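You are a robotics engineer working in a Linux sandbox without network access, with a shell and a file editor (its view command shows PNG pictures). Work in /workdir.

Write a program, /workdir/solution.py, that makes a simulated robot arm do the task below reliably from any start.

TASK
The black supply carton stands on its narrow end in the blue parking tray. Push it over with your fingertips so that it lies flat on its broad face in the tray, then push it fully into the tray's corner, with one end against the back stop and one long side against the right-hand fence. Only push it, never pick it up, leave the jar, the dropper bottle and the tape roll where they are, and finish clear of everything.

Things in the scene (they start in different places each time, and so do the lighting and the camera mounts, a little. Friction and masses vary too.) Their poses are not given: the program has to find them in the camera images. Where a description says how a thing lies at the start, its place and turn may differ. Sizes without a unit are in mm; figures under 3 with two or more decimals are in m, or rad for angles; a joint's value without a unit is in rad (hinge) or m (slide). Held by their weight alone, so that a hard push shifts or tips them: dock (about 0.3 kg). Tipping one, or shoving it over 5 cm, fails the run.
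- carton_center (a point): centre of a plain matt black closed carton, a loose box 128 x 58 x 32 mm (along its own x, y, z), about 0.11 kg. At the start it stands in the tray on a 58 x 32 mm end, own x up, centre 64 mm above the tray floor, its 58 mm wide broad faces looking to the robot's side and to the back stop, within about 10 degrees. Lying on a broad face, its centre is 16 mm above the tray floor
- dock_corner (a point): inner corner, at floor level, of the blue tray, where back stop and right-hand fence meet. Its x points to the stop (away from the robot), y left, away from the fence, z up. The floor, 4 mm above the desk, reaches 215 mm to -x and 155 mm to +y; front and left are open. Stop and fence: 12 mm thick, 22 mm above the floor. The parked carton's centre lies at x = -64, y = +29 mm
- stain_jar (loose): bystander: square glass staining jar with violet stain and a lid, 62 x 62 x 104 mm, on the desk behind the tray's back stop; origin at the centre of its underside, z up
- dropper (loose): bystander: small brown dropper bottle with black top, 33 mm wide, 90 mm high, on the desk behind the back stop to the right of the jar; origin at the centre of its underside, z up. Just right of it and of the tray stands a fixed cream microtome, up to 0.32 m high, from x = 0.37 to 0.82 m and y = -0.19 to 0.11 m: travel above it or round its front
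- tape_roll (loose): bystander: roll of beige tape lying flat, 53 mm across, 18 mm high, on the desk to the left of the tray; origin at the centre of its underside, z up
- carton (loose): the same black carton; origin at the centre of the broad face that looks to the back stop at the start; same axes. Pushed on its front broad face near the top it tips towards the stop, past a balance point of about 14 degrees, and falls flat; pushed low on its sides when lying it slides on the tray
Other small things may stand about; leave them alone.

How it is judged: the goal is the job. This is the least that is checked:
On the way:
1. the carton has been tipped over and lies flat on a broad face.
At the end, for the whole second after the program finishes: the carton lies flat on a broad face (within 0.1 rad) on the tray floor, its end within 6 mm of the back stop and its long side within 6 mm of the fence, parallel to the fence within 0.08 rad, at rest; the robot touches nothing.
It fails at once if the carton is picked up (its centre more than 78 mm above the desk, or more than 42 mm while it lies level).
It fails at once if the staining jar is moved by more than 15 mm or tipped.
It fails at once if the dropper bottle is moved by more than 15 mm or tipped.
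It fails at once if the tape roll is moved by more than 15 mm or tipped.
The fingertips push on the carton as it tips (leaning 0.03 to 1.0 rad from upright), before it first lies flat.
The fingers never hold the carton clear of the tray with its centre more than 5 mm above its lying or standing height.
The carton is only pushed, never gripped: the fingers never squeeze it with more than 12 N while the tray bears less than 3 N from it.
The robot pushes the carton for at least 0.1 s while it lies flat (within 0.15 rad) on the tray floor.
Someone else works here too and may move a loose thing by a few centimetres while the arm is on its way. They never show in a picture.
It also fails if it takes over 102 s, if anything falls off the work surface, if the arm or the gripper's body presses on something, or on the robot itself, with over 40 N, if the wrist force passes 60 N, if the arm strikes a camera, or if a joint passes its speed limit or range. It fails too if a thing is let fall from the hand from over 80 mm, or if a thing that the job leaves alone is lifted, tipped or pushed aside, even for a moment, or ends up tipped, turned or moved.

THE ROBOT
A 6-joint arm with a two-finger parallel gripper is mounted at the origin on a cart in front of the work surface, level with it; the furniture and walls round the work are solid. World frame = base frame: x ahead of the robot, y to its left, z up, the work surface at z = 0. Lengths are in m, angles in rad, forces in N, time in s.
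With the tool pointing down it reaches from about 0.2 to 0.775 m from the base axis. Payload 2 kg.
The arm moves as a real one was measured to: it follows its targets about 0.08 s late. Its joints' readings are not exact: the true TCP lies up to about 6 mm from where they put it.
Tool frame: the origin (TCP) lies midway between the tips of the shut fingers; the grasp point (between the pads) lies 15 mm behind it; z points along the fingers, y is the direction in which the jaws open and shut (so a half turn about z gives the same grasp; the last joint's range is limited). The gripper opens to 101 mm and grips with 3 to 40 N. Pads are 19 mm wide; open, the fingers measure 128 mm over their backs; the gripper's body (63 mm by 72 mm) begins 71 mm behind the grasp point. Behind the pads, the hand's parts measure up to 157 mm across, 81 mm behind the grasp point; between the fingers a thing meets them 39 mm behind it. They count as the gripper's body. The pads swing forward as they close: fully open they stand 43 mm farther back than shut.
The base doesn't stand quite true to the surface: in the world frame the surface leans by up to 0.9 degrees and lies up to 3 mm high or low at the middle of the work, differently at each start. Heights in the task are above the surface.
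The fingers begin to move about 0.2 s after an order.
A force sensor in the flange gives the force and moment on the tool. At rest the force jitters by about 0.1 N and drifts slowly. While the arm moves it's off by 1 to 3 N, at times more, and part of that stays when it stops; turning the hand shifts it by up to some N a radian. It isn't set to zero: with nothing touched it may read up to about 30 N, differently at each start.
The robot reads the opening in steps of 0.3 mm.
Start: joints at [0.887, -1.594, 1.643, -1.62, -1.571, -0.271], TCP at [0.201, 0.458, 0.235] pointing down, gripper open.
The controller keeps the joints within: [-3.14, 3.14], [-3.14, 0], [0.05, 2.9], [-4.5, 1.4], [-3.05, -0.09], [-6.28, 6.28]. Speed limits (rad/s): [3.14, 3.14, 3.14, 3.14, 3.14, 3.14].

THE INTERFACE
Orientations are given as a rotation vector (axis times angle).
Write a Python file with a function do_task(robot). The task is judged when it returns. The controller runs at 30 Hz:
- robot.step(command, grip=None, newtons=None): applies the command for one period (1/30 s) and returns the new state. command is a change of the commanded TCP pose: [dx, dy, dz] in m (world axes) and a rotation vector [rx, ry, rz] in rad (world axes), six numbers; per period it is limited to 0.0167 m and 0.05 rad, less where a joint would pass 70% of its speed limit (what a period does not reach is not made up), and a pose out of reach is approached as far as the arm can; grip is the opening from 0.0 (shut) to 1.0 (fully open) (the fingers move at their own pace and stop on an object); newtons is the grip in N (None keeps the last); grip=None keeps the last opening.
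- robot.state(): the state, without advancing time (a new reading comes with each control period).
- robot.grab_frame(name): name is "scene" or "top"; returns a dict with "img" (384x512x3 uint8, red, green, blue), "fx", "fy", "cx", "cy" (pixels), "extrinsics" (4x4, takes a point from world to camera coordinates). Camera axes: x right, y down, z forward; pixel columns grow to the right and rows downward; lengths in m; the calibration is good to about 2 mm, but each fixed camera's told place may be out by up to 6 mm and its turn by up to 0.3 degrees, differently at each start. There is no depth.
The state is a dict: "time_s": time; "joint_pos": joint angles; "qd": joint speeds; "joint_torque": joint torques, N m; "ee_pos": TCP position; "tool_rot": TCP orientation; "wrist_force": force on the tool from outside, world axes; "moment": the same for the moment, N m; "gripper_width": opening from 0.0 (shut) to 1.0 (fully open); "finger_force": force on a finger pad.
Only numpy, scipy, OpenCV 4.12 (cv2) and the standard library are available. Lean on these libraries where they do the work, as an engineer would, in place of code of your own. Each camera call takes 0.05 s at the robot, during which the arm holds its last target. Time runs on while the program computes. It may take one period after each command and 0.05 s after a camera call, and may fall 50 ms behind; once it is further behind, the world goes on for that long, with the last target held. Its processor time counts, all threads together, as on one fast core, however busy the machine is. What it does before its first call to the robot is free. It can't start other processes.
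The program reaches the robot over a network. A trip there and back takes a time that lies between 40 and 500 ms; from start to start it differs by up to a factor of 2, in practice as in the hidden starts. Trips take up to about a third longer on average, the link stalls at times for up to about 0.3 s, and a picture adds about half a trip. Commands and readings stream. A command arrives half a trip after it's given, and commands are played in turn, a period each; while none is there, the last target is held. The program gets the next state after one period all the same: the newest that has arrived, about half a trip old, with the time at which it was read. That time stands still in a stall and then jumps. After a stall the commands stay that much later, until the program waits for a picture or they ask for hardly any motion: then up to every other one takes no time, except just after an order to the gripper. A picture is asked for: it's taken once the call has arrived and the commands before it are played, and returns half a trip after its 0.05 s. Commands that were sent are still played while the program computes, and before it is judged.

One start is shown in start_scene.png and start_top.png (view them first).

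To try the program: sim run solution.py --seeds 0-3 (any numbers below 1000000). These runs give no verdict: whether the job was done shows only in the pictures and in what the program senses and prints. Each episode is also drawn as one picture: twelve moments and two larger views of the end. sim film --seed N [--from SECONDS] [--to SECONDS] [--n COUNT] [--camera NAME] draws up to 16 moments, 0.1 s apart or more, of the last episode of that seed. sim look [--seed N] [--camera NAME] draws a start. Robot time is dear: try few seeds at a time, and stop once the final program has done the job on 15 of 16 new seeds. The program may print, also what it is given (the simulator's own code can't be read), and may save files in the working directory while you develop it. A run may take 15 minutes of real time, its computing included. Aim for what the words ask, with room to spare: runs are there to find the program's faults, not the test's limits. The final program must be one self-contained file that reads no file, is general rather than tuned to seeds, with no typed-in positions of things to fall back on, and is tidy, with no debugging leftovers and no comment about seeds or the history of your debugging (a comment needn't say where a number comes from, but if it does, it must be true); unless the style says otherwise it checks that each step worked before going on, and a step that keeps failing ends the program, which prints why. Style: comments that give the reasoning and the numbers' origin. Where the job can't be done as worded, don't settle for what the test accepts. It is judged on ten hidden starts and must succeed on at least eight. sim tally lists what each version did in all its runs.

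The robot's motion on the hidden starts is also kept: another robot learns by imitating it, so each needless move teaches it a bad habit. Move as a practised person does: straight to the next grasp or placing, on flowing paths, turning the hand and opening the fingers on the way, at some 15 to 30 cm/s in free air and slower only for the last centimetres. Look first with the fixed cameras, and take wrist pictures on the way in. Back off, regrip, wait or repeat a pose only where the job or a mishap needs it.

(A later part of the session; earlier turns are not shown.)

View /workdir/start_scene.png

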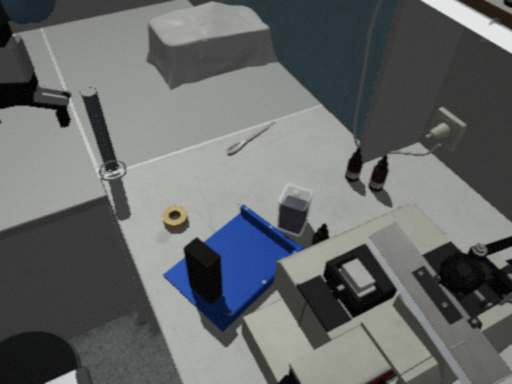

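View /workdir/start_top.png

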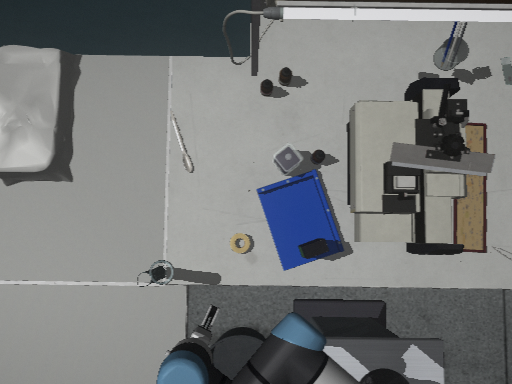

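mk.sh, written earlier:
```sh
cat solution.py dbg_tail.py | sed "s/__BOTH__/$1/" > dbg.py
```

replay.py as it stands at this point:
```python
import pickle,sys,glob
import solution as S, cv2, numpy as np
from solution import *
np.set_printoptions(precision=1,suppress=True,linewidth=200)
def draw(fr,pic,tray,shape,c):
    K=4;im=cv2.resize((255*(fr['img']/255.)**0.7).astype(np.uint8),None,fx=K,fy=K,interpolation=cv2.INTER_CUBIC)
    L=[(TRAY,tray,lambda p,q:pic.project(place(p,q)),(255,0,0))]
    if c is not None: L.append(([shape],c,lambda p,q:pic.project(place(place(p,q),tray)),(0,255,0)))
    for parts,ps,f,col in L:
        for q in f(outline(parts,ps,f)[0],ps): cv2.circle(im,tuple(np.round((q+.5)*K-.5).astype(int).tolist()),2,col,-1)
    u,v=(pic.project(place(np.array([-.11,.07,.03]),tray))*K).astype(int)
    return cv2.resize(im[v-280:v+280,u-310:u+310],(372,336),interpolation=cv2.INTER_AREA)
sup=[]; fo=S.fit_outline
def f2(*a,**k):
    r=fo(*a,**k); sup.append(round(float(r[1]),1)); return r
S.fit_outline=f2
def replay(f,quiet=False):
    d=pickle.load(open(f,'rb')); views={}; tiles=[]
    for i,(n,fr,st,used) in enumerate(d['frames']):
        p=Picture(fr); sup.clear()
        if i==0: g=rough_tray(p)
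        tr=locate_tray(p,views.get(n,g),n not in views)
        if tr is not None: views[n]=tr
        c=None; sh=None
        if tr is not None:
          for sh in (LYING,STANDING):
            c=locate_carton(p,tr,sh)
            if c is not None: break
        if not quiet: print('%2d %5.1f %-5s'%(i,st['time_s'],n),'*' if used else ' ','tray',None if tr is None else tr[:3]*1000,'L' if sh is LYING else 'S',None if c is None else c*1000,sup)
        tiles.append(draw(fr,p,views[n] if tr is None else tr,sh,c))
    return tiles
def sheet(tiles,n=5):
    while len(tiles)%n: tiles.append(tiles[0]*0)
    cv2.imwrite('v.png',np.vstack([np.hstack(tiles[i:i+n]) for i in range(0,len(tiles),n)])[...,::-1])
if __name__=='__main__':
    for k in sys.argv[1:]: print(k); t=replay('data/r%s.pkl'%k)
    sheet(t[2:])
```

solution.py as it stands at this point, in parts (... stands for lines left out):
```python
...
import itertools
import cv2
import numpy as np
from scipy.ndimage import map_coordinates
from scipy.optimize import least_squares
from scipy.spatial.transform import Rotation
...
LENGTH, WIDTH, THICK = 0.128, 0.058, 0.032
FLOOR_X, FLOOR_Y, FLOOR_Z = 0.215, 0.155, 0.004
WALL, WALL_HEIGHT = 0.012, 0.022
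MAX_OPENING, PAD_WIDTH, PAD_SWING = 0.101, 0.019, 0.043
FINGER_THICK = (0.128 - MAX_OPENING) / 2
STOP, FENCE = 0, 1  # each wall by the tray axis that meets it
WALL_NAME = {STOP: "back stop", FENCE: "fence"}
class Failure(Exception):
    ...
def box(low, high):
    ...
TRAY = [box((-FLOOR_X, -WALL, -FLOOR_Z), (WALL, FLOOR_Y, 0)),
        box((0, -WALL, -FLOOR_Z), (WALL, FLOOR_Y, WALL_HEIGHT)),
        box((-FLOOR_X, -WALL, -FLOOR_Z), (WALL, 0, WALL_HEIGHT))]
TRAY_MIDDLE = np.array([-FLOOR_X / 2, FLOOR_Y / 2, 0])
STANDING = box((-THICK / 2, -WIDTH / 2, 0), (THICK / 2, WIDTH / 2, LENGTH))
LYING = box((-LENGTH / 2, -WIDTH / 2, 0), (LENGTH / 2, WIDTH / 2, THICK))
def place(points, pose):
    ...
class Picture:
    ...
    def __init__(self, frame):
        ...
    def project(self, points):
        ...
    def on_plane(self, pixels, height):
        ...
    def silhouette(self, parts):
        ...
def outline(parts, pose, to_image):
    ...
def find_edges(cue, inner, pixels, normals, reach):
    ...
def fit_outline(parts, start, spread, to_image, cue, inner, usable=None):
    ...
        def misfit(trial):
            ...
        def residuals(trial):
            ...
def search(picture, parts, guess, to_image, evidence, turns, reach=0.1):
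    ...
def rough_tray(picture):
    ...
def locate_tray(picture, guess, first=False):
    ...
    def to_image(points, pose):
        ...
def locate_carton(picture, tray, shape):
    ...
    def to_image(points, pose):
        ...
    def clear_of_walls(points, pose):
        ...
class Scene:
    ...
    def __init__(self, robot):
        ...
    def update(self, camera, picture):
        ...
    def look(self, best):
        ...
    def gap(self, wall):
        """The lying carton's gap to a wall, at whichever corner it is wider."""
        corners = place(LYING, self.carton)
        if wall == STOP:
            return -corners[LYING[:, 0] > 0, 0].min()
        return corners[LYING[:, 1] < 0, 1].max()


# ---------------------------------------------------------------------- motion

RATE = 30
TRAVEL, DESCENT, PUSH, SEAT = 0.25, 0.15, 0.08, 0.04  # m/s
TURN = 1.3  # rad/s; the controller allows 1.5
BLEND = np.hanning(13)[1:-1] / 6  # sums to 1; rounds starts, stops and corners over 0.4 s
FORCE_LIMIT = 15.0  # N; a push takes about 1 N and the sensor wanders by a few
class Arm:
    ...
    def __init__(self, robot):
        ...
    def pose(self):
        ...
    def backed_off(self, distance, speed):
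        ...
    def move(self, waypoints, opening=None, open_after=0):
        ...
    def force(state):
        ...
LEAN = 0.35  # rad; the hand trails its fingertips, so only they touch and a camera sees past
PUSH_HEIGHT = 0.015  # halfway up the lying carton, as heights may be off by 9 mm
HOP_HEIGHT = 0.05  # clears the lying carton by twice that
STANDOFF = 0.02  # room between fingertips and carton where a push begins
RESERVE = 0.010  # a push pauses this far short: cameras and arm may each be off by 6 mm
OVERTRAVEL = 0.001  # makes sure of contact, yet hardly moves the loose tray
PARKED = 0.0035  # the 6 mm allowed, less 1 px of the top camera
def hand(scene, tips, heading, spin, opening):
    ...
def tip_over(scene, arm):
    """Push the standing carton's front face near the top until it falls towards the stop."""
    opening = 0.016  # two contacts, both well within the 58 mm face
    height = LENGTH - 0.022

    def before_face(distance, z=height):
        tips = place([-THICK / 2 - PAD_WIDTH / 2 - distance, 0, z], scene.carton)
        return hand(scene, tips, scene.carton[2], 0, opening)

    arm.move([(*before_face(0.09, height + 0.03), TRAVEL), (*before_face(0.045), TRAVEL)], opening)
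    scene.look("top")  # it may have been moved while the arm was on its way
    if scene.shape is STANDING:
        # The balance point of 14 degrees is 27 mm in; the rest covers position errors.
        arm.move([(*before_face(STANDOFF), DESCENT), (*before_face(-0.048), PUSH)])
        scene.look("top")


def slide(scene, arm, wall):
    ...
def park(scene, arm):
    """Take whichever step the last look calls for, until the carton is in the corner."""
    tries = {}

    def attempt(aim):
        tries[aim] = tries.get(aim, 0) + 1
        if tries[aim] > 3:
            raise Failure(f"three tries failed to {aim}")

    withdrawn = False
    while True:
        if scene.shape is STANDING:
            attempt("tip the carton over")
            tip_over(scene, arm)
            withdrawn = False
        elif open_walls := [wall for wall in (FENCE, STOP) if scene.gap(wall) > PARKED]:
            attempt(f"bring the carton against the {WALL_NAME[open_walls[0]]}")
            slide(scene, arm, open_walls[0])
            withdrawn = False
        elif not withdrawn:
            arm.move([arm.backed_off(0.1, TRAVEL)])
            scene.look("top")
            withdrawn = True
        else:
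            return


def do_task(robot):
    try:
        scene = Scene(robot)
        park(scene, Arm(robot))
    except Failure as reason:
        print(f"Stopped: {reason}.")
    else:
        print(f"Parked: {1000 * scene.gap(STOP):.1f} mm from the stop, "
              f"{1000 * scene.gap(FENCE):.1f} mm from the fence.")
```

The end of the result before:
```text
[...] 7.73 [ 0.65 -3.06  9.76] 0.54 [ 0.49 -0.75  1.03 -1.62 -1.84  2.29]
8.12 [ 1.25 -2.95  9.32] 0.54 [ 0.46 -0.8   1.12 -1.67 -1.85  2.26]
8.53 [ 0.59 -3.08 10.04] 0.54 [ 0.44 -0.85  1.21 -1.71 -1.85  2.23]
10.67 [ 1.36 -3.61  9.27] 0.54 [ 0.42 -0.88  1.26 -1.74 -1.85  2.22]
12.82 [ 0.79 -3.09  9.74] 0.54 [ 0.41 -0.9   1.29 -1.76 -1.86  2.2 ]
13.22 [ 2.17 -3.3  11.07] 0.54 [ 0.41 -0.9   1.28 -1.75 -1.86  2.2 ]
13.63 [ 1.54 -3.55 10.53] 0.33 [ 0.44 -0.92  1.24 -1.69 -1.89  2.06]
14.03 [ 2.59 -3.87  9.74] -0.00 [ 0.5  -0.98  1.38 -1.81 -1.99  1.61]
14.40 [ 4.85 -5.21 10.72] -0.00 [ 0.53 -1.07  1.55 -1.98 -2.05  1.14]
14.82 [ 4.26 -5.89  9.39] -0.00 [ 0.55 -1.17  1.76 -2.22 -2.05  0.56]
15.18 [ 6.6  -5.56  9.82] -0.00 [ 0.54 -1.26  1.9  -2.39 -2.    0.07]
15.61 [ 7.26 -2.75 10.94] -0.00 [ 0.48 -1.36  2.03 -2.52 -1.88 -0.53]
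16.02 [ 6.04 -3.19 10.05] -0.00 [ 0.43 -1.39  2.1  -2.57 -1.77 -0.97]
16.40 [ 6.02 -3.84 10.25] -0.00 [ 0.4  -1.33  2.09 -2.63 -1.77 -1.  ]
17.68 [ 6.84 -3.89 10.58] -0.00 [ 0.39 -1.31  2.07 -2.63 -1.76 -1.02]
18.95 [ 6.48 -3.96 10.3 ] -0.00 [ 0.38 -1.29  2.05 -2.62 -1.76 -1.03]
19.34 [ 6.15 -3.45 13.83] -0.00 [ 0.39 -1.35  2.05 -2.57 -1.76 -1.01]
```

```bash
cd /workdir; sh mk.sh False; sim run dbg.py --seeds 1-5 --film | cut -c1-190
```

```text
seed 1: ran (15.15 s, 0.27 s of it while the program computed)
  peaks (forces smoothed over 0.04 s; joint_speed as a share of its limit): {'wrist_N': 2.57, 'joint_speed': 0.49}
  printed:
     0.74 top   S c[-173.6   72.8  -21.9] tray[633.8 304.1 416.4] tcp [-334.  316.  231.] err [ 0.  0. -0.] F [ 0.9 -6.3 -2.6] w1.00 cpu0.05
     2.93 top   S c[-173.7   72.8  -20.5] tray[633.8 304.1 416.3] tcp [-243.9   74.3  105.4] err [ 0. -0. -0.] F [-3.4 -7.2 -3.5] w0.16 cpu0.06
     4.76 top   L c[-92.8  71.3 -31.3] tray[634. 304. 415.] gaps 29.8 44.3 tcp [-151.2   72.2  105.4] err [-0. -0. -0.] F [-3.  -7.4 -3.6] w0.16 cpu0.04
     7.83 scene L c[-93.6  38.8  -2.7] tray[633.8 304.3 416.8] gaps 29.7 9.9 tcp [-92.7  74.6   7.5] err [-0.  0.  0.] F [ 2.2 -1.2 -2.1] w0.54 cpu0.04
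     8.88 scene L c[-93.7  27.9   0.6] tray[633.9 304.3 416.9] gaps 29.7 -1.1 tcp [-92.8  63.9   7.4] err [-0.1  0.  -0.1] F [ 1.8 -1.4 -2.4] w0.54 cpu0.04
    11.30 top   L c[-75.2  28.9  -4.8] tray[634.1 304.  415. ] gaps 11.3 0.2 tcp [-151.7   38.9   15. ] err [-0.1 -0.  -0.1] F [ 0.7 -3.9 -1.9] w-0.00 cpu0.04
    12.45 top   L c[-63.3  29.   -4.6] tray[634.6 304.4 416.3] gaps -0.5 0.3 tcp [-140.1   38.9   15. ] err [-0.1 -0.  -0.1] F [ 0.2 -4.3 -1.2] w-0.00 cpu0.04
    13.75 top   L c[-63.6  29.   -6.3] tray[634.8 304.5 416.8] gaps -0.2 0.4 tcp [-174.5   38.9  109. ] err [-0. -0.  0.] F [ 1.7 -3.5 -1.9] w-0.00 cpu0.05
    Parked: -0.2 mm from the stop, 0.4 mm from the fence.
    id 350370
seed 2: ran (14.85 s, 0.36 s of it while the program computed)
  peaks (forces smoothed over 0.04 s; joint_speed as a share of its limit): {'wrist_N': 2.78, 'joint_speed': 0.6}
  printed:
     0.77 top   S c[-167.6   80.1 -137.5] tray[ 690.8  185.5 -141. ] tcp [-523.7  200.9  231. ] err [ 0. -0.  0.] F [-0.3 -2.4 -9.3] w1.00 cpu0.06
     2.89 top   S c[-167.6   80.1 -137.5] tray[ 690.8  185.5 -141. ] tcp [-237.2   89.7  105.4] err [ 0.  -0.1 -0. ] F [-2.6 -2.9 -9.3] w0.16 cpu0.05
     4.68 top   L c[ -85.9   70.3 -135.2] tray[ 690.9  185.4 -141.4] gaps 26.4 50.2 tcp [-145.3   77.   105.4] err [ 0. -0. -0.] F [-2.5 -3.  -9. ] w0.16 cpu0.04
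     7.97 scene L c[-86.2  38.3   4.7] tray[ 690.8  185.1 -142.9] gaps 22.3 9.6 tcp [-86.   75.    7.5] err [0. 0. 0.] F [ 0.2 -1.1 -9.2] w0.54 cpu0.05
     9.01 scene L c[-86.2  27.9   3.1] tray[ 690.9  185.2 -142.1] gaps 22.3 -0.9 tcp [-86.   64.7   7.6] err [0.  0.  0.1] F [ 0.2 -1.3 -9.3] w0.54 cpu0.06
    11.22 top   L c[-73.6  28.4  -9.5] tray[ 690.9  185.3 -142.1] gaps 9.9 -0.0 tcp [-151.5   38.8   15. ] err [-0.  0.  0.] F [-1.1 -1.8 -8. ] w-0.00 cpu0.04
    12.22 top   L c[-63.1  28.5  -5. ] tray[ 691.9  185.3 -140.6] gaps -0.7 -0.2 tcp [-141.9   38.9   14.9] err [-0.1  0.  -0. ] F [-1.9 -2.1 -8.1] w-0.00 cpu0.04
    13.38 top   L c[-63.3  28.5  -4.9] tray[ 692.1  185.3 -140.5] gaps -0.6 -0.2 tcp [-176.2   38.9  109. ] err [0.1 0.  0.2] F [-0.  -1.9 -9. ] w-0.00 cpu0.05
    Parked: -0.6 mm from the stop, -0.2 mm from the fence.
    id 361748
seed 3: ran (15.19 s, 0.29 s of it while the program computed)
  peaks (forces smoothed over 0.04 s; joint_speed as a share of its limit): {'wrist_N': 2.95, 'joint_speed': 0.52}
  printed:
     0.79 top   S c[-181.1   74.9  -99.1] tray[608.8 205.7 182. ] tcp [-355.8  322.   231. ] err [ 0. -0.  0.] F [2.8 0.1 0.5] w1.00 cpu0.06
     2.95 top   S c[-181.1   74.9 -101.5] tray[608.8 205.7 182. ] tcp [-251.1   81.8  105.3] err [-0.  -0.  -0.1] F [ 3.1 -1.4  0.7] w0.16 cpu0.05
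     4.87 top   L c[-104.3   66.  -117.9] tray[608.8 205.7 181.8] gaps 44.2 44.7 tcp [-158.5   72.6  105.4] err [-0. -0. -0.] F [ 2.6 -0.9  0.6] w0.16 cpu0.04
     8.11 scene L c[-98.3  31.7   4.9] tray[609.  206.  186.7] gaps 34.4 3.0 tcp [-104.2   75.     7.5] err [0. 0. 0.] F [ 2.4  0.7 -0.1] w0.54 cpu0.04
     8.97 scene L c[-98.3  27.8   3.7] tray[609.  206.1 187.1] gaps 34.4 -1.0 tcp [-104.2   71.3    7.5] err [0.  0.1 0. ] F [ 2.2  0.9 -0.4] w0.54 cpu0.04
    11.36 top   L c[-76.2  28.8  -1.8] tray[608.9 205.8 183.2] gaps 12.3 -0.1 tcp [-151.5   38.4   15. ] err [ 0. -0.  0.] F [ 1.1 -0.1  0.9] w-0.00 cpu0.04
    12.46 top   L c[-63.5  28.8  -1.2] tray[609.5 206.1 184.7] gaps -0.5 -0.1 tcp [-138.8   38.5   15. ] err [ 0. -0.  0.] F [ 0.1 -0.7  2.4] w-0.00 cpu0.04
    13.68 top   L c[-63.7  28.9  -0.4] tray[609.9 206.2 184.9] gaps -0.3 -0.1 tcp [-173.5   38.4  109. ] err [0.1 0.  0.1] F [ 2.6  0.3 -0.2] w-0.00 cpu0.04
    Parked: -0.3 mm from the stop, -0.1 mm from the fence.
    id 351624
seed 4: ran (14.65 s, 0.28 s of it while the program computed)
  peaks (forces smoothed over 0.04 s; joint_speed as a share of its limit): {'wrist_N': 2.33, 'joint_speed': 0.61}
  printed:
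     0.78 top   S c[-165.8   73.5 -114.5] tray[ 635.7  212.1 -150. ] tcp [-467.   178.1  231. ] err [-0.  0.  0.] F [-7.6 -0.8 -2.5] w1.00 cpu0.06
     2.89 top   S c[-165.8   73.4 -113.4] tray[ 635.6  212.1 -150.1] tcp [-235.6   81.4  105.3] err [ 0.  -0.  -0.1] F [-7.5  3.7 -2.8] w0.16 cpu0.06
     4.83 top   L c[-87.8  65.6 -98.9] tray[ 635.6  212.1 -150.3] gaps 26.9 43.1 tcp [-143.2   70.9  105.5] err [ 0. -0. -0.] F [-7.5  3.5 -3.2] w0.16 cpu0.04
     7.84 scene L c[-85.2  38.9  -3.4] tray[ 635.6  212.  -150.1] gaps 21.3 10.1 tcp [-87.7  75.    7.6] err [0.1 0.1 0.1] F [-6.2  0.9 -1. ] w0.54 cpu0.04
     8.90 scene L c[-85.2  28.5  -0.8] tray[ 635.5  211.4 -151. ] gaps 21.2 -0.5 tcp [-87.8  64.8   7.6] err [0.1 0.3 0.1] F [-6.5  1.3 -0.3] w0.54 cpu0.05
    10.97 top   L c[-78.5  28.7   2.5] tray[ 635.4  211.  -152. ] gaps 14.5 -0.2 tcp [-151.6   39.4   14.8] err [-0.  0. -0.] F [-8.6 -0.8 -2.5] w-0.00 cpu0.04
    12.07 top   L c[-62.9  28.7   2.6] tray[ 635.3  211.  -152.1] gaps -1.1 -0.1 tcp [-136.2   39.5   14.7] err [-0.1  0.1 -0.1] F [-8.7 -0.1 -2.9] w-0.00 cpu0.04
    13.19 top   L c[-63.1  28.7   2.4] tray[ 635.5  211.1 -151.7] gaps -0.8 -0.2 tcp [-170.3   39.5  108.9] err [0.1 0.1 0.1] F [-7.5 -0.9 -3. ] w-0.00 cpu0.04
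    Parked: -0.8 mm from the stop, -0.2 mm from the fence.
    id 354029
seed 5: ran (14.41 s, 0.33 s of it while the program computed)
  peaks (forces smoothed over 0.04 s; joint_speed as a share of its limit): {'wrist_N': 4.38, 'joint_speed': 0.52}
  printed:
     0.81 top   S c[-180.    72.5 -117.7] tray[518.8 250.6 -15.3] tcp [-321.3  202.5  231. ] err [0. 0. 0.] F [ 1.2 -7.3 -1.6] w1.00 cpu0.07
     2.86 top   S c[-180.    72.5 -118.1] tray[518.8 250.6 -15.3] tcp [-249.8   80.7  105.4] err [ 0. -0. -0.] F [ 2.2 -8.3 -0.9] w0.16 cpu0.07
     4.55 top   L c[ -99.5   64.1 -129.9] tray[519.2 250.7 -14.3] gaps 39.8 43.6 tcp [-157.8   69.9  105.4] err [-0. -0. -0.] F [ 2.4 -8.2 -0.9] w0.16 cpu0.04
     7.64 scene L c[-95.6  35.8   1.7] tray[519.2 250.8 -12.6] gaps 31.6 6.9 tcp [-99.5  74.9   7.5] err [0. 0. 0.] F [ 0.9 -5.6 -2.6] w0.54 cpu0.05
     8.59 scene L c[-95.7  27.8   0.1] tray[519.2 250.8 -13. ] gaps 31.7 -1.2 tcp [-99.5  67.1   7.5] err [ 0.  0. -0.] F [ 0.9 -5.6 -2.5] w0.54 cpu0.04
    10.84 top   L c[-74.2  29.5  -6. ] tray[519.1 250.6 -14.5] gaps 10.3 0.8 tcp [-151.5   38.6   15. ] err [-0. -0. -0.] F [-1.6 -8.2 -2. ] w-0.00 cpu0.04
    11.81 top   L c[-63.9  30.    8. ] tray[520.3 250.7 -13.3] gaps 0.1 1.5 tcp [-141.5   38.6   14.9] err [-0.1 -0.  -0.1] F [-2.5 -8.3 -2.1] w-0.00 cpu0.05
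    12.93 top   L c[-63.8  30.1  10.1] tray[520.6 250.9 -12.3] gaps 0.1 1.8 tcp [-175.8   38.9  109.1] err [0.1 0.1 0.1] F [-0.5 -8.  -2.4] w-0.00 cpu0.04
    Parked: 0.1 mm from the stop, 1.8 mm from the fence.
    id 352988
seed 1 drawn, picture: /workdir/pics/film_10_1.png
seed 2 drawn, picture: /workdir/pics/film_10_2.png
seed 3 drawn, picture: /workdir/pics/film_10_3.png
seed 4 drawn, picture: /workdir/pics/film_10_4.png
seed 5 drawn, picture: /workdir/pics/film_10_5.png
5 run
```

View /workdir/pics/film_10_5.png

```bash
cd /workdir; python3 replay.py 352988; sim film --seed 5 --from 3.2 --to 4.7 --n 16 --camera scene
```

View /workdir/v.png

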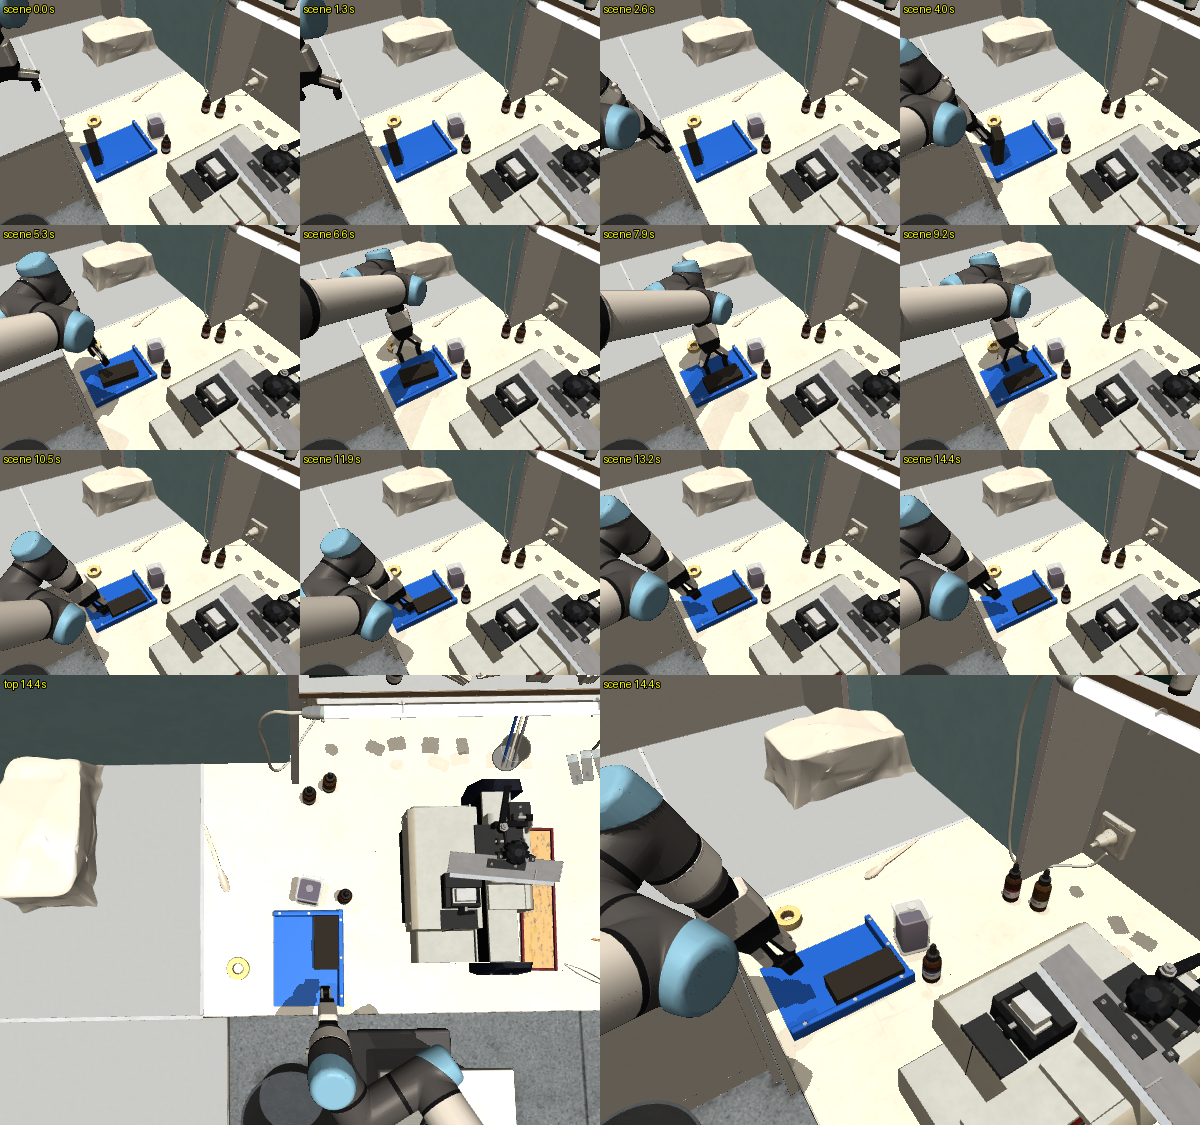

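```text
352988
 0   0.4 top   * tray [517.8 250.9 -19.4] S [-180.    72.5 -117.6] [57.0, 2.0, 10.0]
 1   0.7 scene * tray [521.4 256.  -11.4] S [-180.6   74.9 -125.7] [64.1, 0.0, 7.0]
 2   2.8 top   * tray [517.8 250.9 -19.3] S [-180.    72.5 -118.1] [56.0, 2.0, 10.0]
 3   4.5 top   * tray [518.2 251.  -18.3] L [ -99.5   64.1 -129.9] [40.0, 13.0]
 4   7.6 scene * tray [521.9 256.2  -8.6] L [-95.6  35.8   1.7] [65.0, 19.8]
 5   8.6 scene * tray [521.9 256.2  -9. ] L [-95.7  27.8   0.1] [65.0, 19.1]
 6  10.8 top   * tray [518.1 250.9 -18.5] L [-74.2  29.5  -6. ] [49.0, 14.0]
 7  11.8 top   * tray [519.3 251.  -17.3] L [-63.9  30.    8. ] [49.0, 14.0]
 8  12.9 top   * tray [519.6 251.1 -16.3] L [-63.8  30.1  10.1] [51.0, 18.0]
picture: /workdir/pics/part_0_5.png
```

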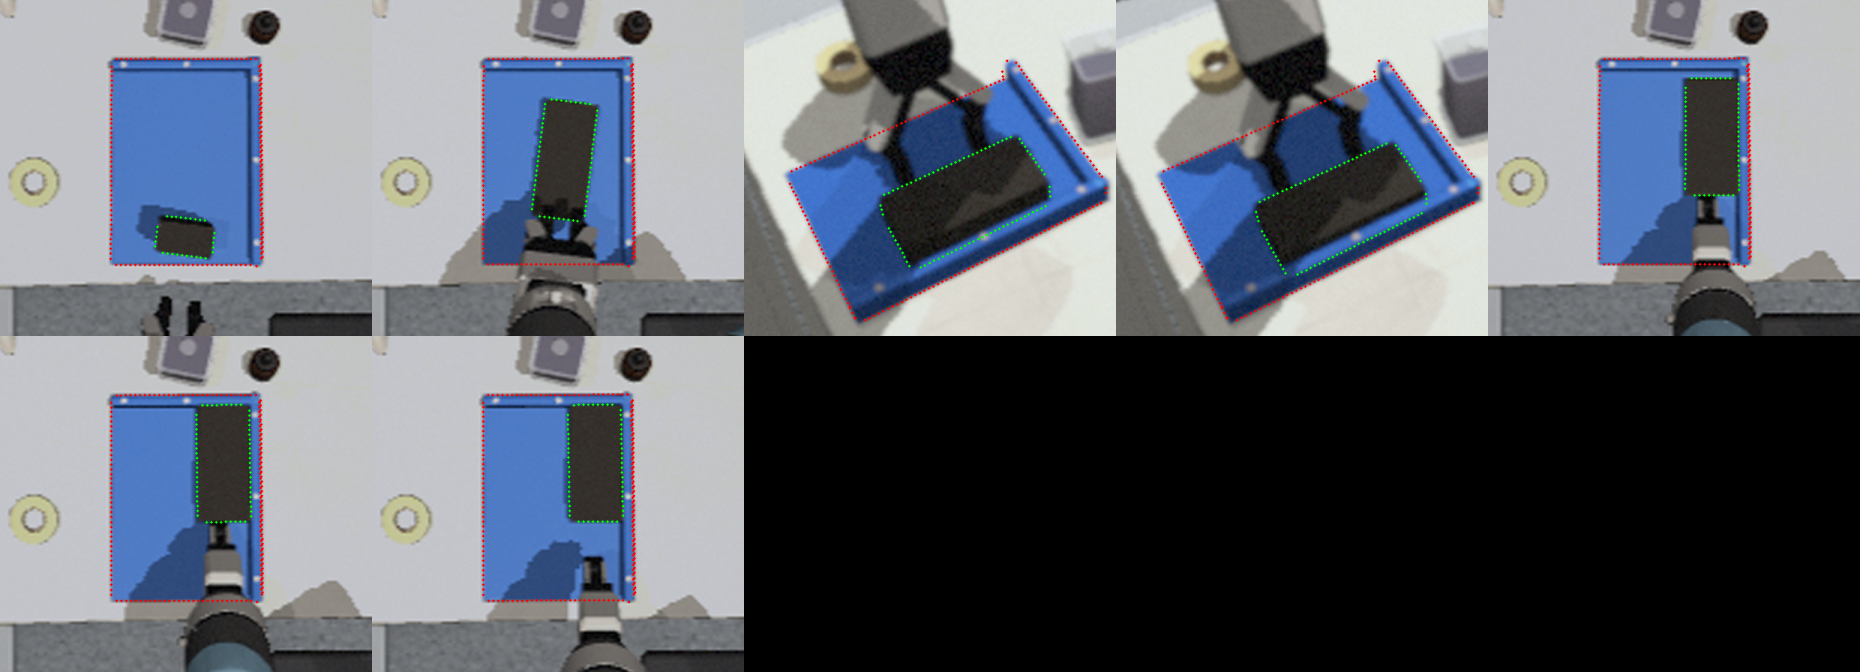

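View /workdir/pics/part_0_5.png

```bash
cd /workdir; cat > diff.py <<'E'
import pickle,sys,cv2,numpy as np
t=[]
for k in sys.argv[1:]:
    d=pickle.load(open('data/r%s.pkl'%k,'rb')); fr=[f for f in d['frames'] if f[0]=='top']
    a,b=fr[0][1]['img'],fr[-1][1]['img']
    df=np.clip(np.abs(a.astype(int)-b)*3,0,255).astype(np.uint8)
    x=np.hstack([b[70:300,140:380],df[70:300,140:380]]); x=np.ascontiguousarray(x); cv2.putText(x,k,(5,15),0,.5,(255,0,0),1); t.append(x)
while len(t)%4: t.append(t[0]*0)
cv2.imwrite('v.png',np.vstack([np.hstack(t[i:i+4]) for i in range(0,len(t),4)])[...,::-1])
E
python3 diff.py 356258 350370 361748 351624 354029 352988
```

View /workdir/v.png

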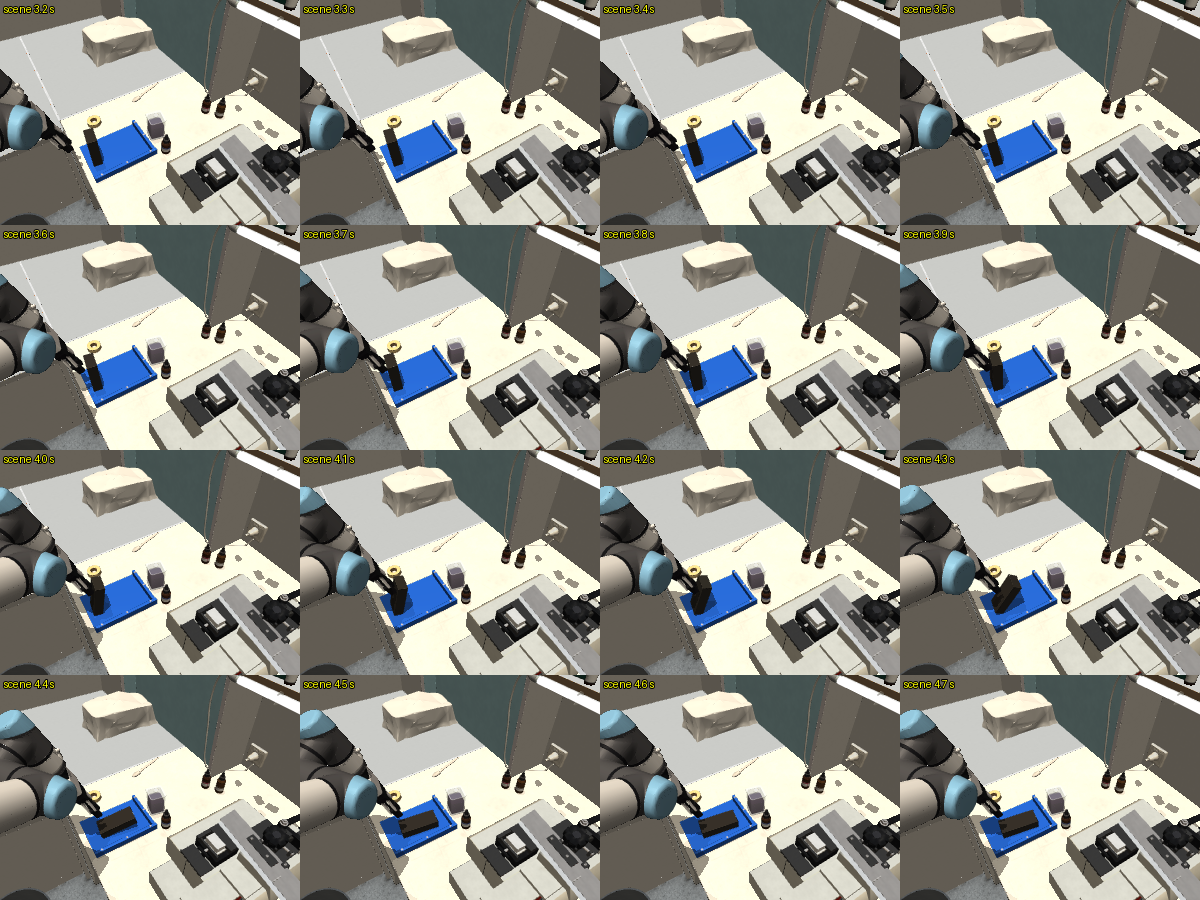

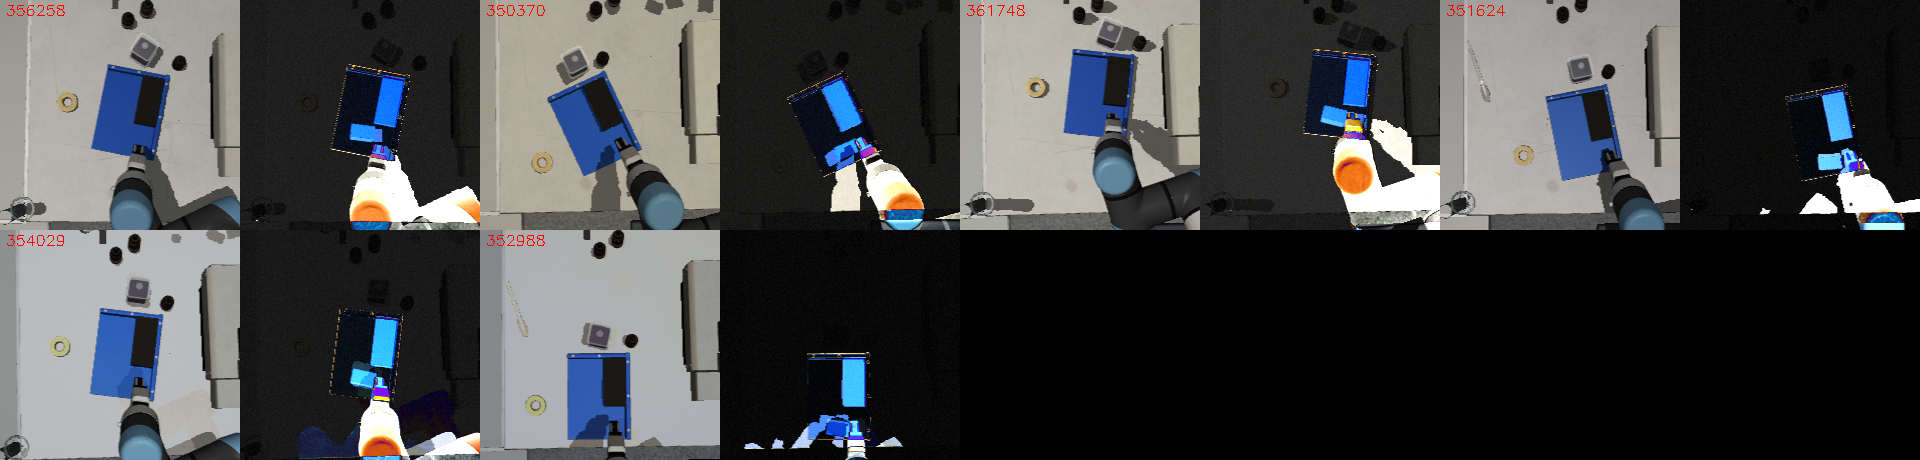

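```bash
cd /workdir; python3 - <<'E'
s=open('solution.py').read()
s=s.replace('''        return corners[LYING[:, 1] < 0, 1].max()
''','''        return corners[LYING[:, 1] < 0, 1].max()

    def room_to_fall(self):
        """Whether the standing carton, tipped about its far edge, would miss both walls."""
        landing = place(LYING + ((THICK + LENGTH) / 2, 0, 0), self.carton)
        return landing[:, 0].max() < -0.003 and landing[:, 1].min() > 0.003
''')
s=s.replace('''    if scene.shape is STANDING:
        # The balance point of 14 degrees is 27 mm in; the rest covers position errors.
        arm.move([(*before_face(STANDOFF), DESCENT), (*before_face(-0.048), PUSH)])
        scene.look("top")
''','''    if scene.shape is STANDING and scene.room_to_fall():
        # The balance point of 14 degrees is 27 mm in. The rest covers position errors,
        # and its slow end gives the carton time to land before the picture.
        arm.move([(*before_face(STANDOFF), DESCENT), (*before_face(-0.042), PUSH),
                  (*before_face(-0.052), SEAT)])
        scene.look("top")


def make_room(scene, arm):
    """Slide a standing carton that would fall on a wall back towards the open front."""
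    opening = 0.02
    over = LENGTH + 0.04
    x, y, _ = scene.carton
    # Two fingertips square it up on the way; one near the fence is aimed away from it.
    aim = 0.12 if y < WIDTH else 0
    back_face = THICK / 2 + PAD_WIDTH / 2
    start = back_face + STANDOFF + 0.005  # 5 mm for a face that is turned by 10 degrees
    end = back_face - max(x + FLOOR_X - 0.035, 0.015)  # centre 35 mm inside the floor's edge

    def behind(distance, z):
        return hand(scene, place([distance, 0, z], [x, y, aim]), np.pi + aim, np.pi, opening)

    position, turn = arm.pose()
    rise = (np.r_[position[:2], max(position[2], over)], turn, TRAVEL)
    arm.move([rise, (*behind(start, over), TRAVEL), (*behind(start, PUSH_HEIGHT), DESCENT),
              (*behind(end, PUSH_HEIGHT), SEAT)], opening)
    arm.move([arm.backed_off(0.18, TRAVEL)])  # high enough to pass back over it
    scene.look("top")
''')
old=s[s.index("    withdrawn = False\n    while True:"):s.index("def do_task")]
new='''    withdrawn = False
    while True:
        if scene.shape is STANDING and not scene.room_to_fall():
            attempt("make room for the carton to fall")
            make_room(scene, arm)
        elif scene.shape is STANDING:
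            attempt("tip the carton over")
            tip_over(scene, arm)
        elif open_walls := [wall for wall in (FENCE, STOP) if scene.gap(wall) > PARKED]:
            attempt(f"bring the carton against the {WALL_NAME[open_walls[0]]}")
            slide(scene, arm, open_walls[0])
            withdrawn = False
        elif not withdrawn:
            arm.move([arm.backed_off(0.1, TRAVEL)])
            scene.look("top")
            withdrawn = True
        else:
            return


'''
s=s.replace(old,new)
open('solution.py','w').write(s)
E
cat > stage.py <<'E'

_park=park
def park(scene, arm):
    MODE=__MODE__
    c=scene.carton.copy()
    if MODE==0:
        f=lambda d,z:hand(scene,place([-0.0255-d,0,z],c),c[2],0,0.02)
        arm.move([(*f(.04,.06),.25),(*f(.02,.015),.15),(*f(-(-.135-c[0]),.015),.04)],0.02)
        arm.move([(*f(.01,.106),.2)])
    else:
        f=lambda d,z:hand(scene,place([0,0.0385+d,z],c),c[2]-np.pi/2,np.pi,0.004)
        g=lambda d,z:hand(scene,place([-0.0255-d,0,z],c),c[2],0,0.016)
        arm.move([(*f(.05,.18),.25),(*f(.02,.015),.15),(*f(-(c[1]-.040),.015),.04)],0.004)
        arm.move([arm.backed_off(.18,.25),(*g(.06,.17),.25),(*g(.045,.106),.25)])
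    scene.look('top'); print('staged')
    _park(scene,arm)
E
sh mk.sh False; (cat dbg.py; sed s/__MODE__/0/ stage.py) > st0.py; (cat dbg.py; sed s/__MODE__/1/ stage.py) > st1.py
sim run st0.py --seeds 2 --film | cut -c1-150;  sim run st1.py --seeds 4 --film | cut -c1-150
cat > tshift.py <<'E'
import pickle,glob
from solution import *
rng=np.random.default_rng(0); bad=0;n=0
for f in glob.glob('data/r*.pkl'):
    d=pickle.load(open(f,'rb')); v={}
    for i,(c,fr,st,u) in enumerate(d['frames']):
        p=Picture(fr)
        if i==0:g=rough_tray(p)
        t=locate_tray(p,v.get(c,g),c not in v)
        if t is None: print('none',f,i); continue
        v[c]=t
        if i<2 or not u: continue
        for k in range(3):
            a=rng.uniform(0,6.3);r=rng.uniform(.005,.045)
            q=locate_tray(p,t+[r*np.cos(a),r*np.sin(a),rng.uniform(-.15,.15),0,0,0]); n+=1
            if q is None or np.abs(q-t)[:2].max()>.002: bad+=1; print(f,i,c,r,None if q is None else q-t)
print(bad,n)
E
python3 tshift.py
```

```text
seed 2: ran (25.34 s, 0.48 s of it while the program computed)
  peaks (forces smoothed over 0.04 s; joint_speed as a share of its limit): {'wrist_N': 2.87, 'joint_speed': 0.67}
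  printed:
     0.77 top   S c[-167.6   80.1 -137.5] tray[ 690.8  185.5 -141. ] tcp [-523.7  200.9  231. ] err [ 0. -0.  0.] F [-0.3 -2.4 -9.3] w1.00 cpu0.06
     5.62 top   S c[-132.9   74.8 -149.8] tray[ 690.6  185.5 -141. ] tcp [-193.6   83.8  105.2] err [0.  0.  0.1] F [-2.3 -3.1 -9.4] w0.20 cpu0.07
    staged
    11.22 top   S c[-177.3   73.2   -7. ] tray[ 690.9  185.4 -141.1] tcp [-93.5  74.8 183.1] err [ 0.  0. -0.] F [-1.5 -3.3 -9.3] w0.20 cpu0.06
    13.12 top   S c[-177.1   73.2   -7.5] tray[ 690.8  185.5 -140.9] tcp [-247.4   73.6  105.4] err [ 0. -0. -0.] F [-2.2 -3.1 -9.3] w0.16 cpu0.06
    15.10 top   L c[-95.7  74.2  -4.5] tray[ 690.9  185.5 -141.5] gaps 31.8 45.5 tcp [-150.5   72.9  105.5] err [ 0. -0.  0.] F [-2.7 -2.7 -9.1] w0.16
    18.26 scene L c[-96.7  38.3   3.6] tray[ 690.8  185.2 -143.4] gaps 32.8 9.5 tcp [-95.7  74.9   7.5] err [0. 0. 0.] F [ 0.3 -1.  -8.8] w0.54 cpu0.0
    19.40 scene L c[-98.1  27.5   1.6] tray[ 690.7  185.1 -143.7] gaps 34.1 -1.4 tcp [-95.8  64.7   7.5] err [0. 0. 0.] F [ 0.1 -1.1 -9.3] w0.54 cpu0.
    21.76 top   L c[-73.6  28.3  -9.2] tray[ 690.9  185.3 -142. ] gaps 9.9 -0.1 tcp [-151.5   38.4   15. ] err [-0.  0. -0.] F [-1.1 -1.9 -8.2] w-0.00
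    22.76 top   L c[-63.1  28.4  -5. ] tray[ 692.   185.4 -140.2] gaps -0.8 -0.3 tcp [-142.    38.5   15. ] err [-0.1  0.  -0. ] F [-2.2 -2.3 -8. ] w-
    23.87 top   L c[-63.3  28.5  -4.6] tray[ 692.1  185.3 -140.6] gaps -0.5 -0.2 tcp [-176.2   38.6  109.1] err [0.1 0.  0.2] F [-0.2 -2.2 -8.6] w-0.0
    Parked: -0.5 mm from the stop, -0.2 mm from the fence.
    id 361748
seed 2 drawn, picture: /workdir/pics/film_11_2.png
1 run
seed 4: ran (26.61 s, 0.5 s of it while the program computed)
  peaks (forces smoothed over 0.04 s; joint_speed as a share of its limit): {'wrist_N': 2.81, 'joint_speed': 0.56}
  printed:
     0.78 top   S c[-165.8   73.5 -114.5] tray[ 635.7  212.1 -150. ] tcp [-467.   178.1  231. ] err [-0.  0.  0.] F [-7.6 -0.8 -2.5] w1.00 cpu0.06
     8.09 top   S c[-170.7   40.  -147.3] tray[ 635.6  212.1 -150. ] tcp [-237.2   68.3  105.3] err [ 0. -0. -0.] F [-7.4  3.7 -3.2] w0.04 cpu0.06
    staged
    12.88 top   S c[-186.5   33.8  115.3] tray[ 635.4  211.6 -152.5] tcp [-99.4  48.9 183.2] err [ 0.1  0.  -0. ] F [-6.8  2.6 -1.6] w0.20 cpu0.06
    14.75 top   S c[-186.5   33.7  116.5] tray[ 635.5  212.  -150.4] tcp [-256.4   25.7  105.4] err [ 0. -0. -0.] F [-7.9  2.7 -3. ] w0.16 cpu0.06
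    16.72 top   L c[-108.8   43.1  116.1] tray[ 635.7  212.  -149.6] gaps 48.6 21.7 tcp [-160.1   37.   105.4] err [ 0.  0. -0.] F [-8.   3.2 -3.3] w0
    19.42 scene L c[-111.    37.    50.4] tray[ 635.6  212.1 -149.6] gaps 48.5 11.2 tcp [-108.7   74.8    7.6] err [0.1 0.1 0.1] F [-6.6  0.4 -1.5] w0
    20.40 scene L c[-112.9   29.7   -0.8] tray[ 635.6  212.1 -149.9] gaps 48.9 0.7 tcp [-108.7   65.9    7.5] err [0.1 0.1 0. ] F [-6.5  0.7 -0.9] w0.
    22.93 top   L c[-78.6  28.9  -7.3] tray[ 635.7  212.1 -150.4] gaps 14.8 0.4 tcp [-151.7   40.4   14.9] err [-0.1 -0.  -0.1] F [-8.1 -1.3 -3.1] w-0
    24.00 top   L c[-62.7  28.9  -5.2] tray[ 635.5  211.9 -151.3] gaps -1.1 0.3 tcp [-136.1   40.5   14.9] err [-0.1  0.  -0.1] F [-9.2 -1.  -2.6] w-0
    25.21 top   L c[-63.3  28.9  -4.9] tray[ 635.8  212.  -150.6] gaps -0.6 0.2 tcp [-170.4   40.6  109. ] err [0.1 0.  0.1] F [-7.  -0.8 -3.1] w-0.00
    Parked: -0.6 mm from the stop, 0.2 mm from the fence.
    id 354029
seed 4 drawn, picture: /workdir/pics/film_12_4.png
1 run
data/r356258.pkl 8 top 0.01007268409044991 None
1 144
```

View /workdir/pics/film_11_2.png

```bash
cd /workdir; cat > clear.py <<'E'
# clearance of the arm's wrist from the microtome's stated bounding box, from logged joints
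import pickle,glob,numpy as np,sys
d_=[.1625,0,0,.1333,.0997,.0996];a_=[0,-.425,-.3922,0,0,0];al=[np.pi/2,0,0,np.pi/2,-np.pi/2,0]
def fk(q):
    T=np.diag([-1.,-1,1,1]);o=[]
    for t,d,a,l in zip(q,d_,a_,al):
        c,s=np.cos(t),np.sin(t);T=T@np.array([[c,-s*np.cos(l),s*np.sin(l),a*c],[s,c*np.cos(l),-c*np.sin(l),a*s],[0,np.sin(l),np.cos(l),d],[0,0,0,1]]);o.append(T)
    return o
for k in sys.argv[1:]:
    d=pickle.load(open('data/r%s.pkl'%k,'rb'));m=(9,0);el=0
    for st,*_ in d['log']:
        T=fk(st['joint_pos']);el=max(el,st['joint_pos'][2])
        w1=T[2][:3,3];ax=T[2][:3,2]
        for p,r in [(w1,.055),(w1-.03*ax,.045),(T[3][:3,3],.055),(T[4][:3,3],.055),(T[5][:3,3],.05),((st['ee_pos']+T[5][:3,3])/2,.05),(st['ee_pos'],.02)]:
            c=np.linalg.norm(p-np.clip(p,[.37,-.19,0],[.82,.11,.32]))-r
            m=min(m,(c,st['time_s']))
    print(k,'clear %.3f at %.1f'%m,'elbow %.2f'%el)
E
python3 clear.py 356258 350370 361748 351624 354029 352988
```

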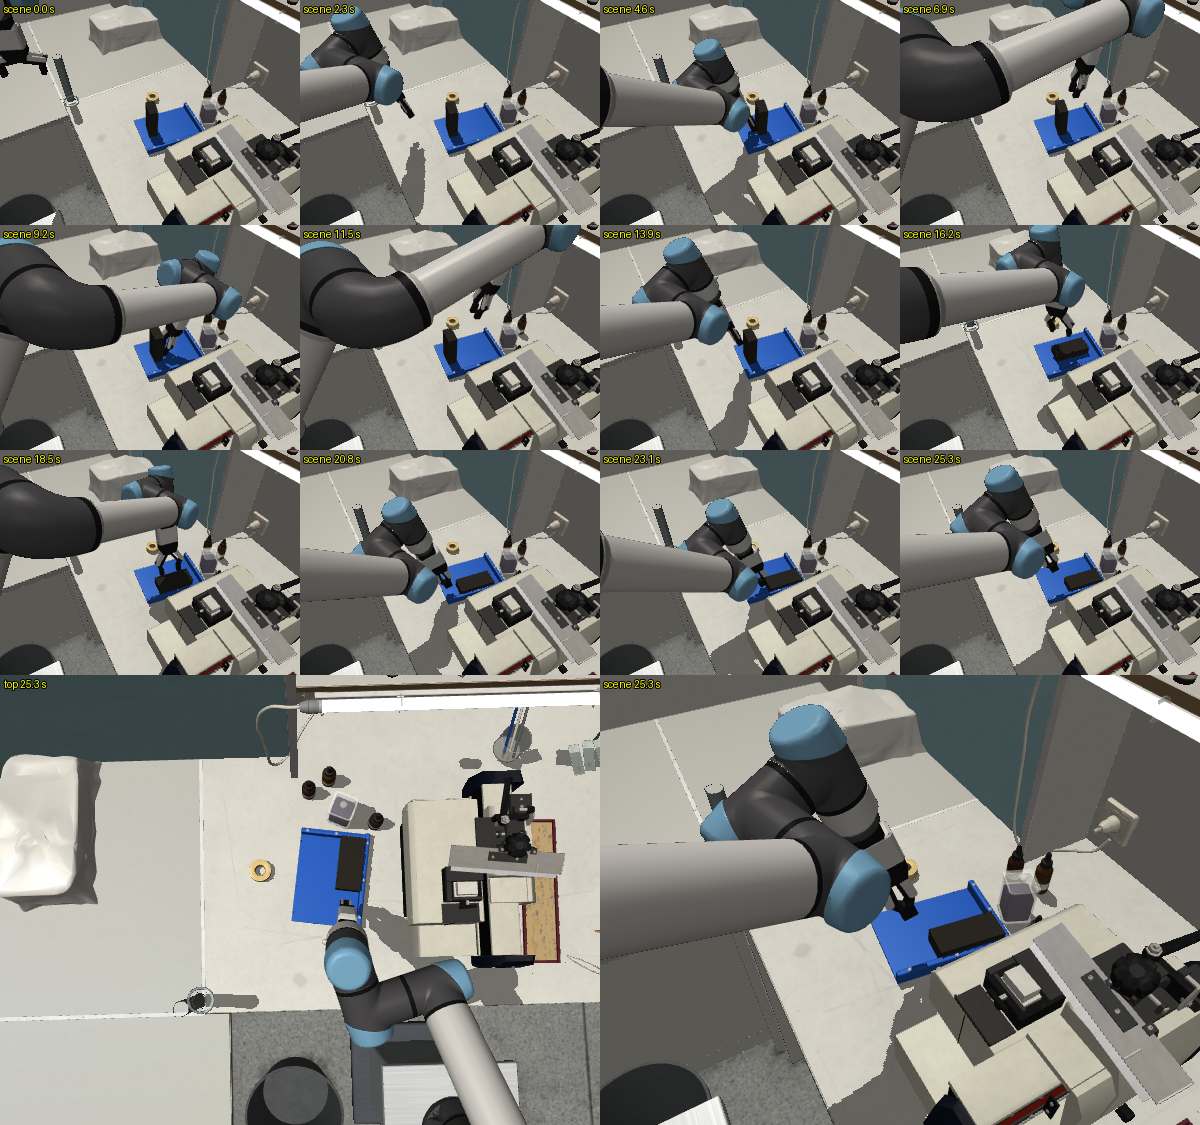

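```text
356258 clear -0.036 at 18.8 elbow 2.11
350370 clear -0.013 at 12.5 elbow 2.34
361748 clear -0.055 at 21.8 elbow 2.16
351624 clear -0.001 at 10.0 elbow 2.47
354029 clear -0.037 at 24.2 elbow 2.25
352988 clear 0.053 at 9.6 elbow 2.44
```

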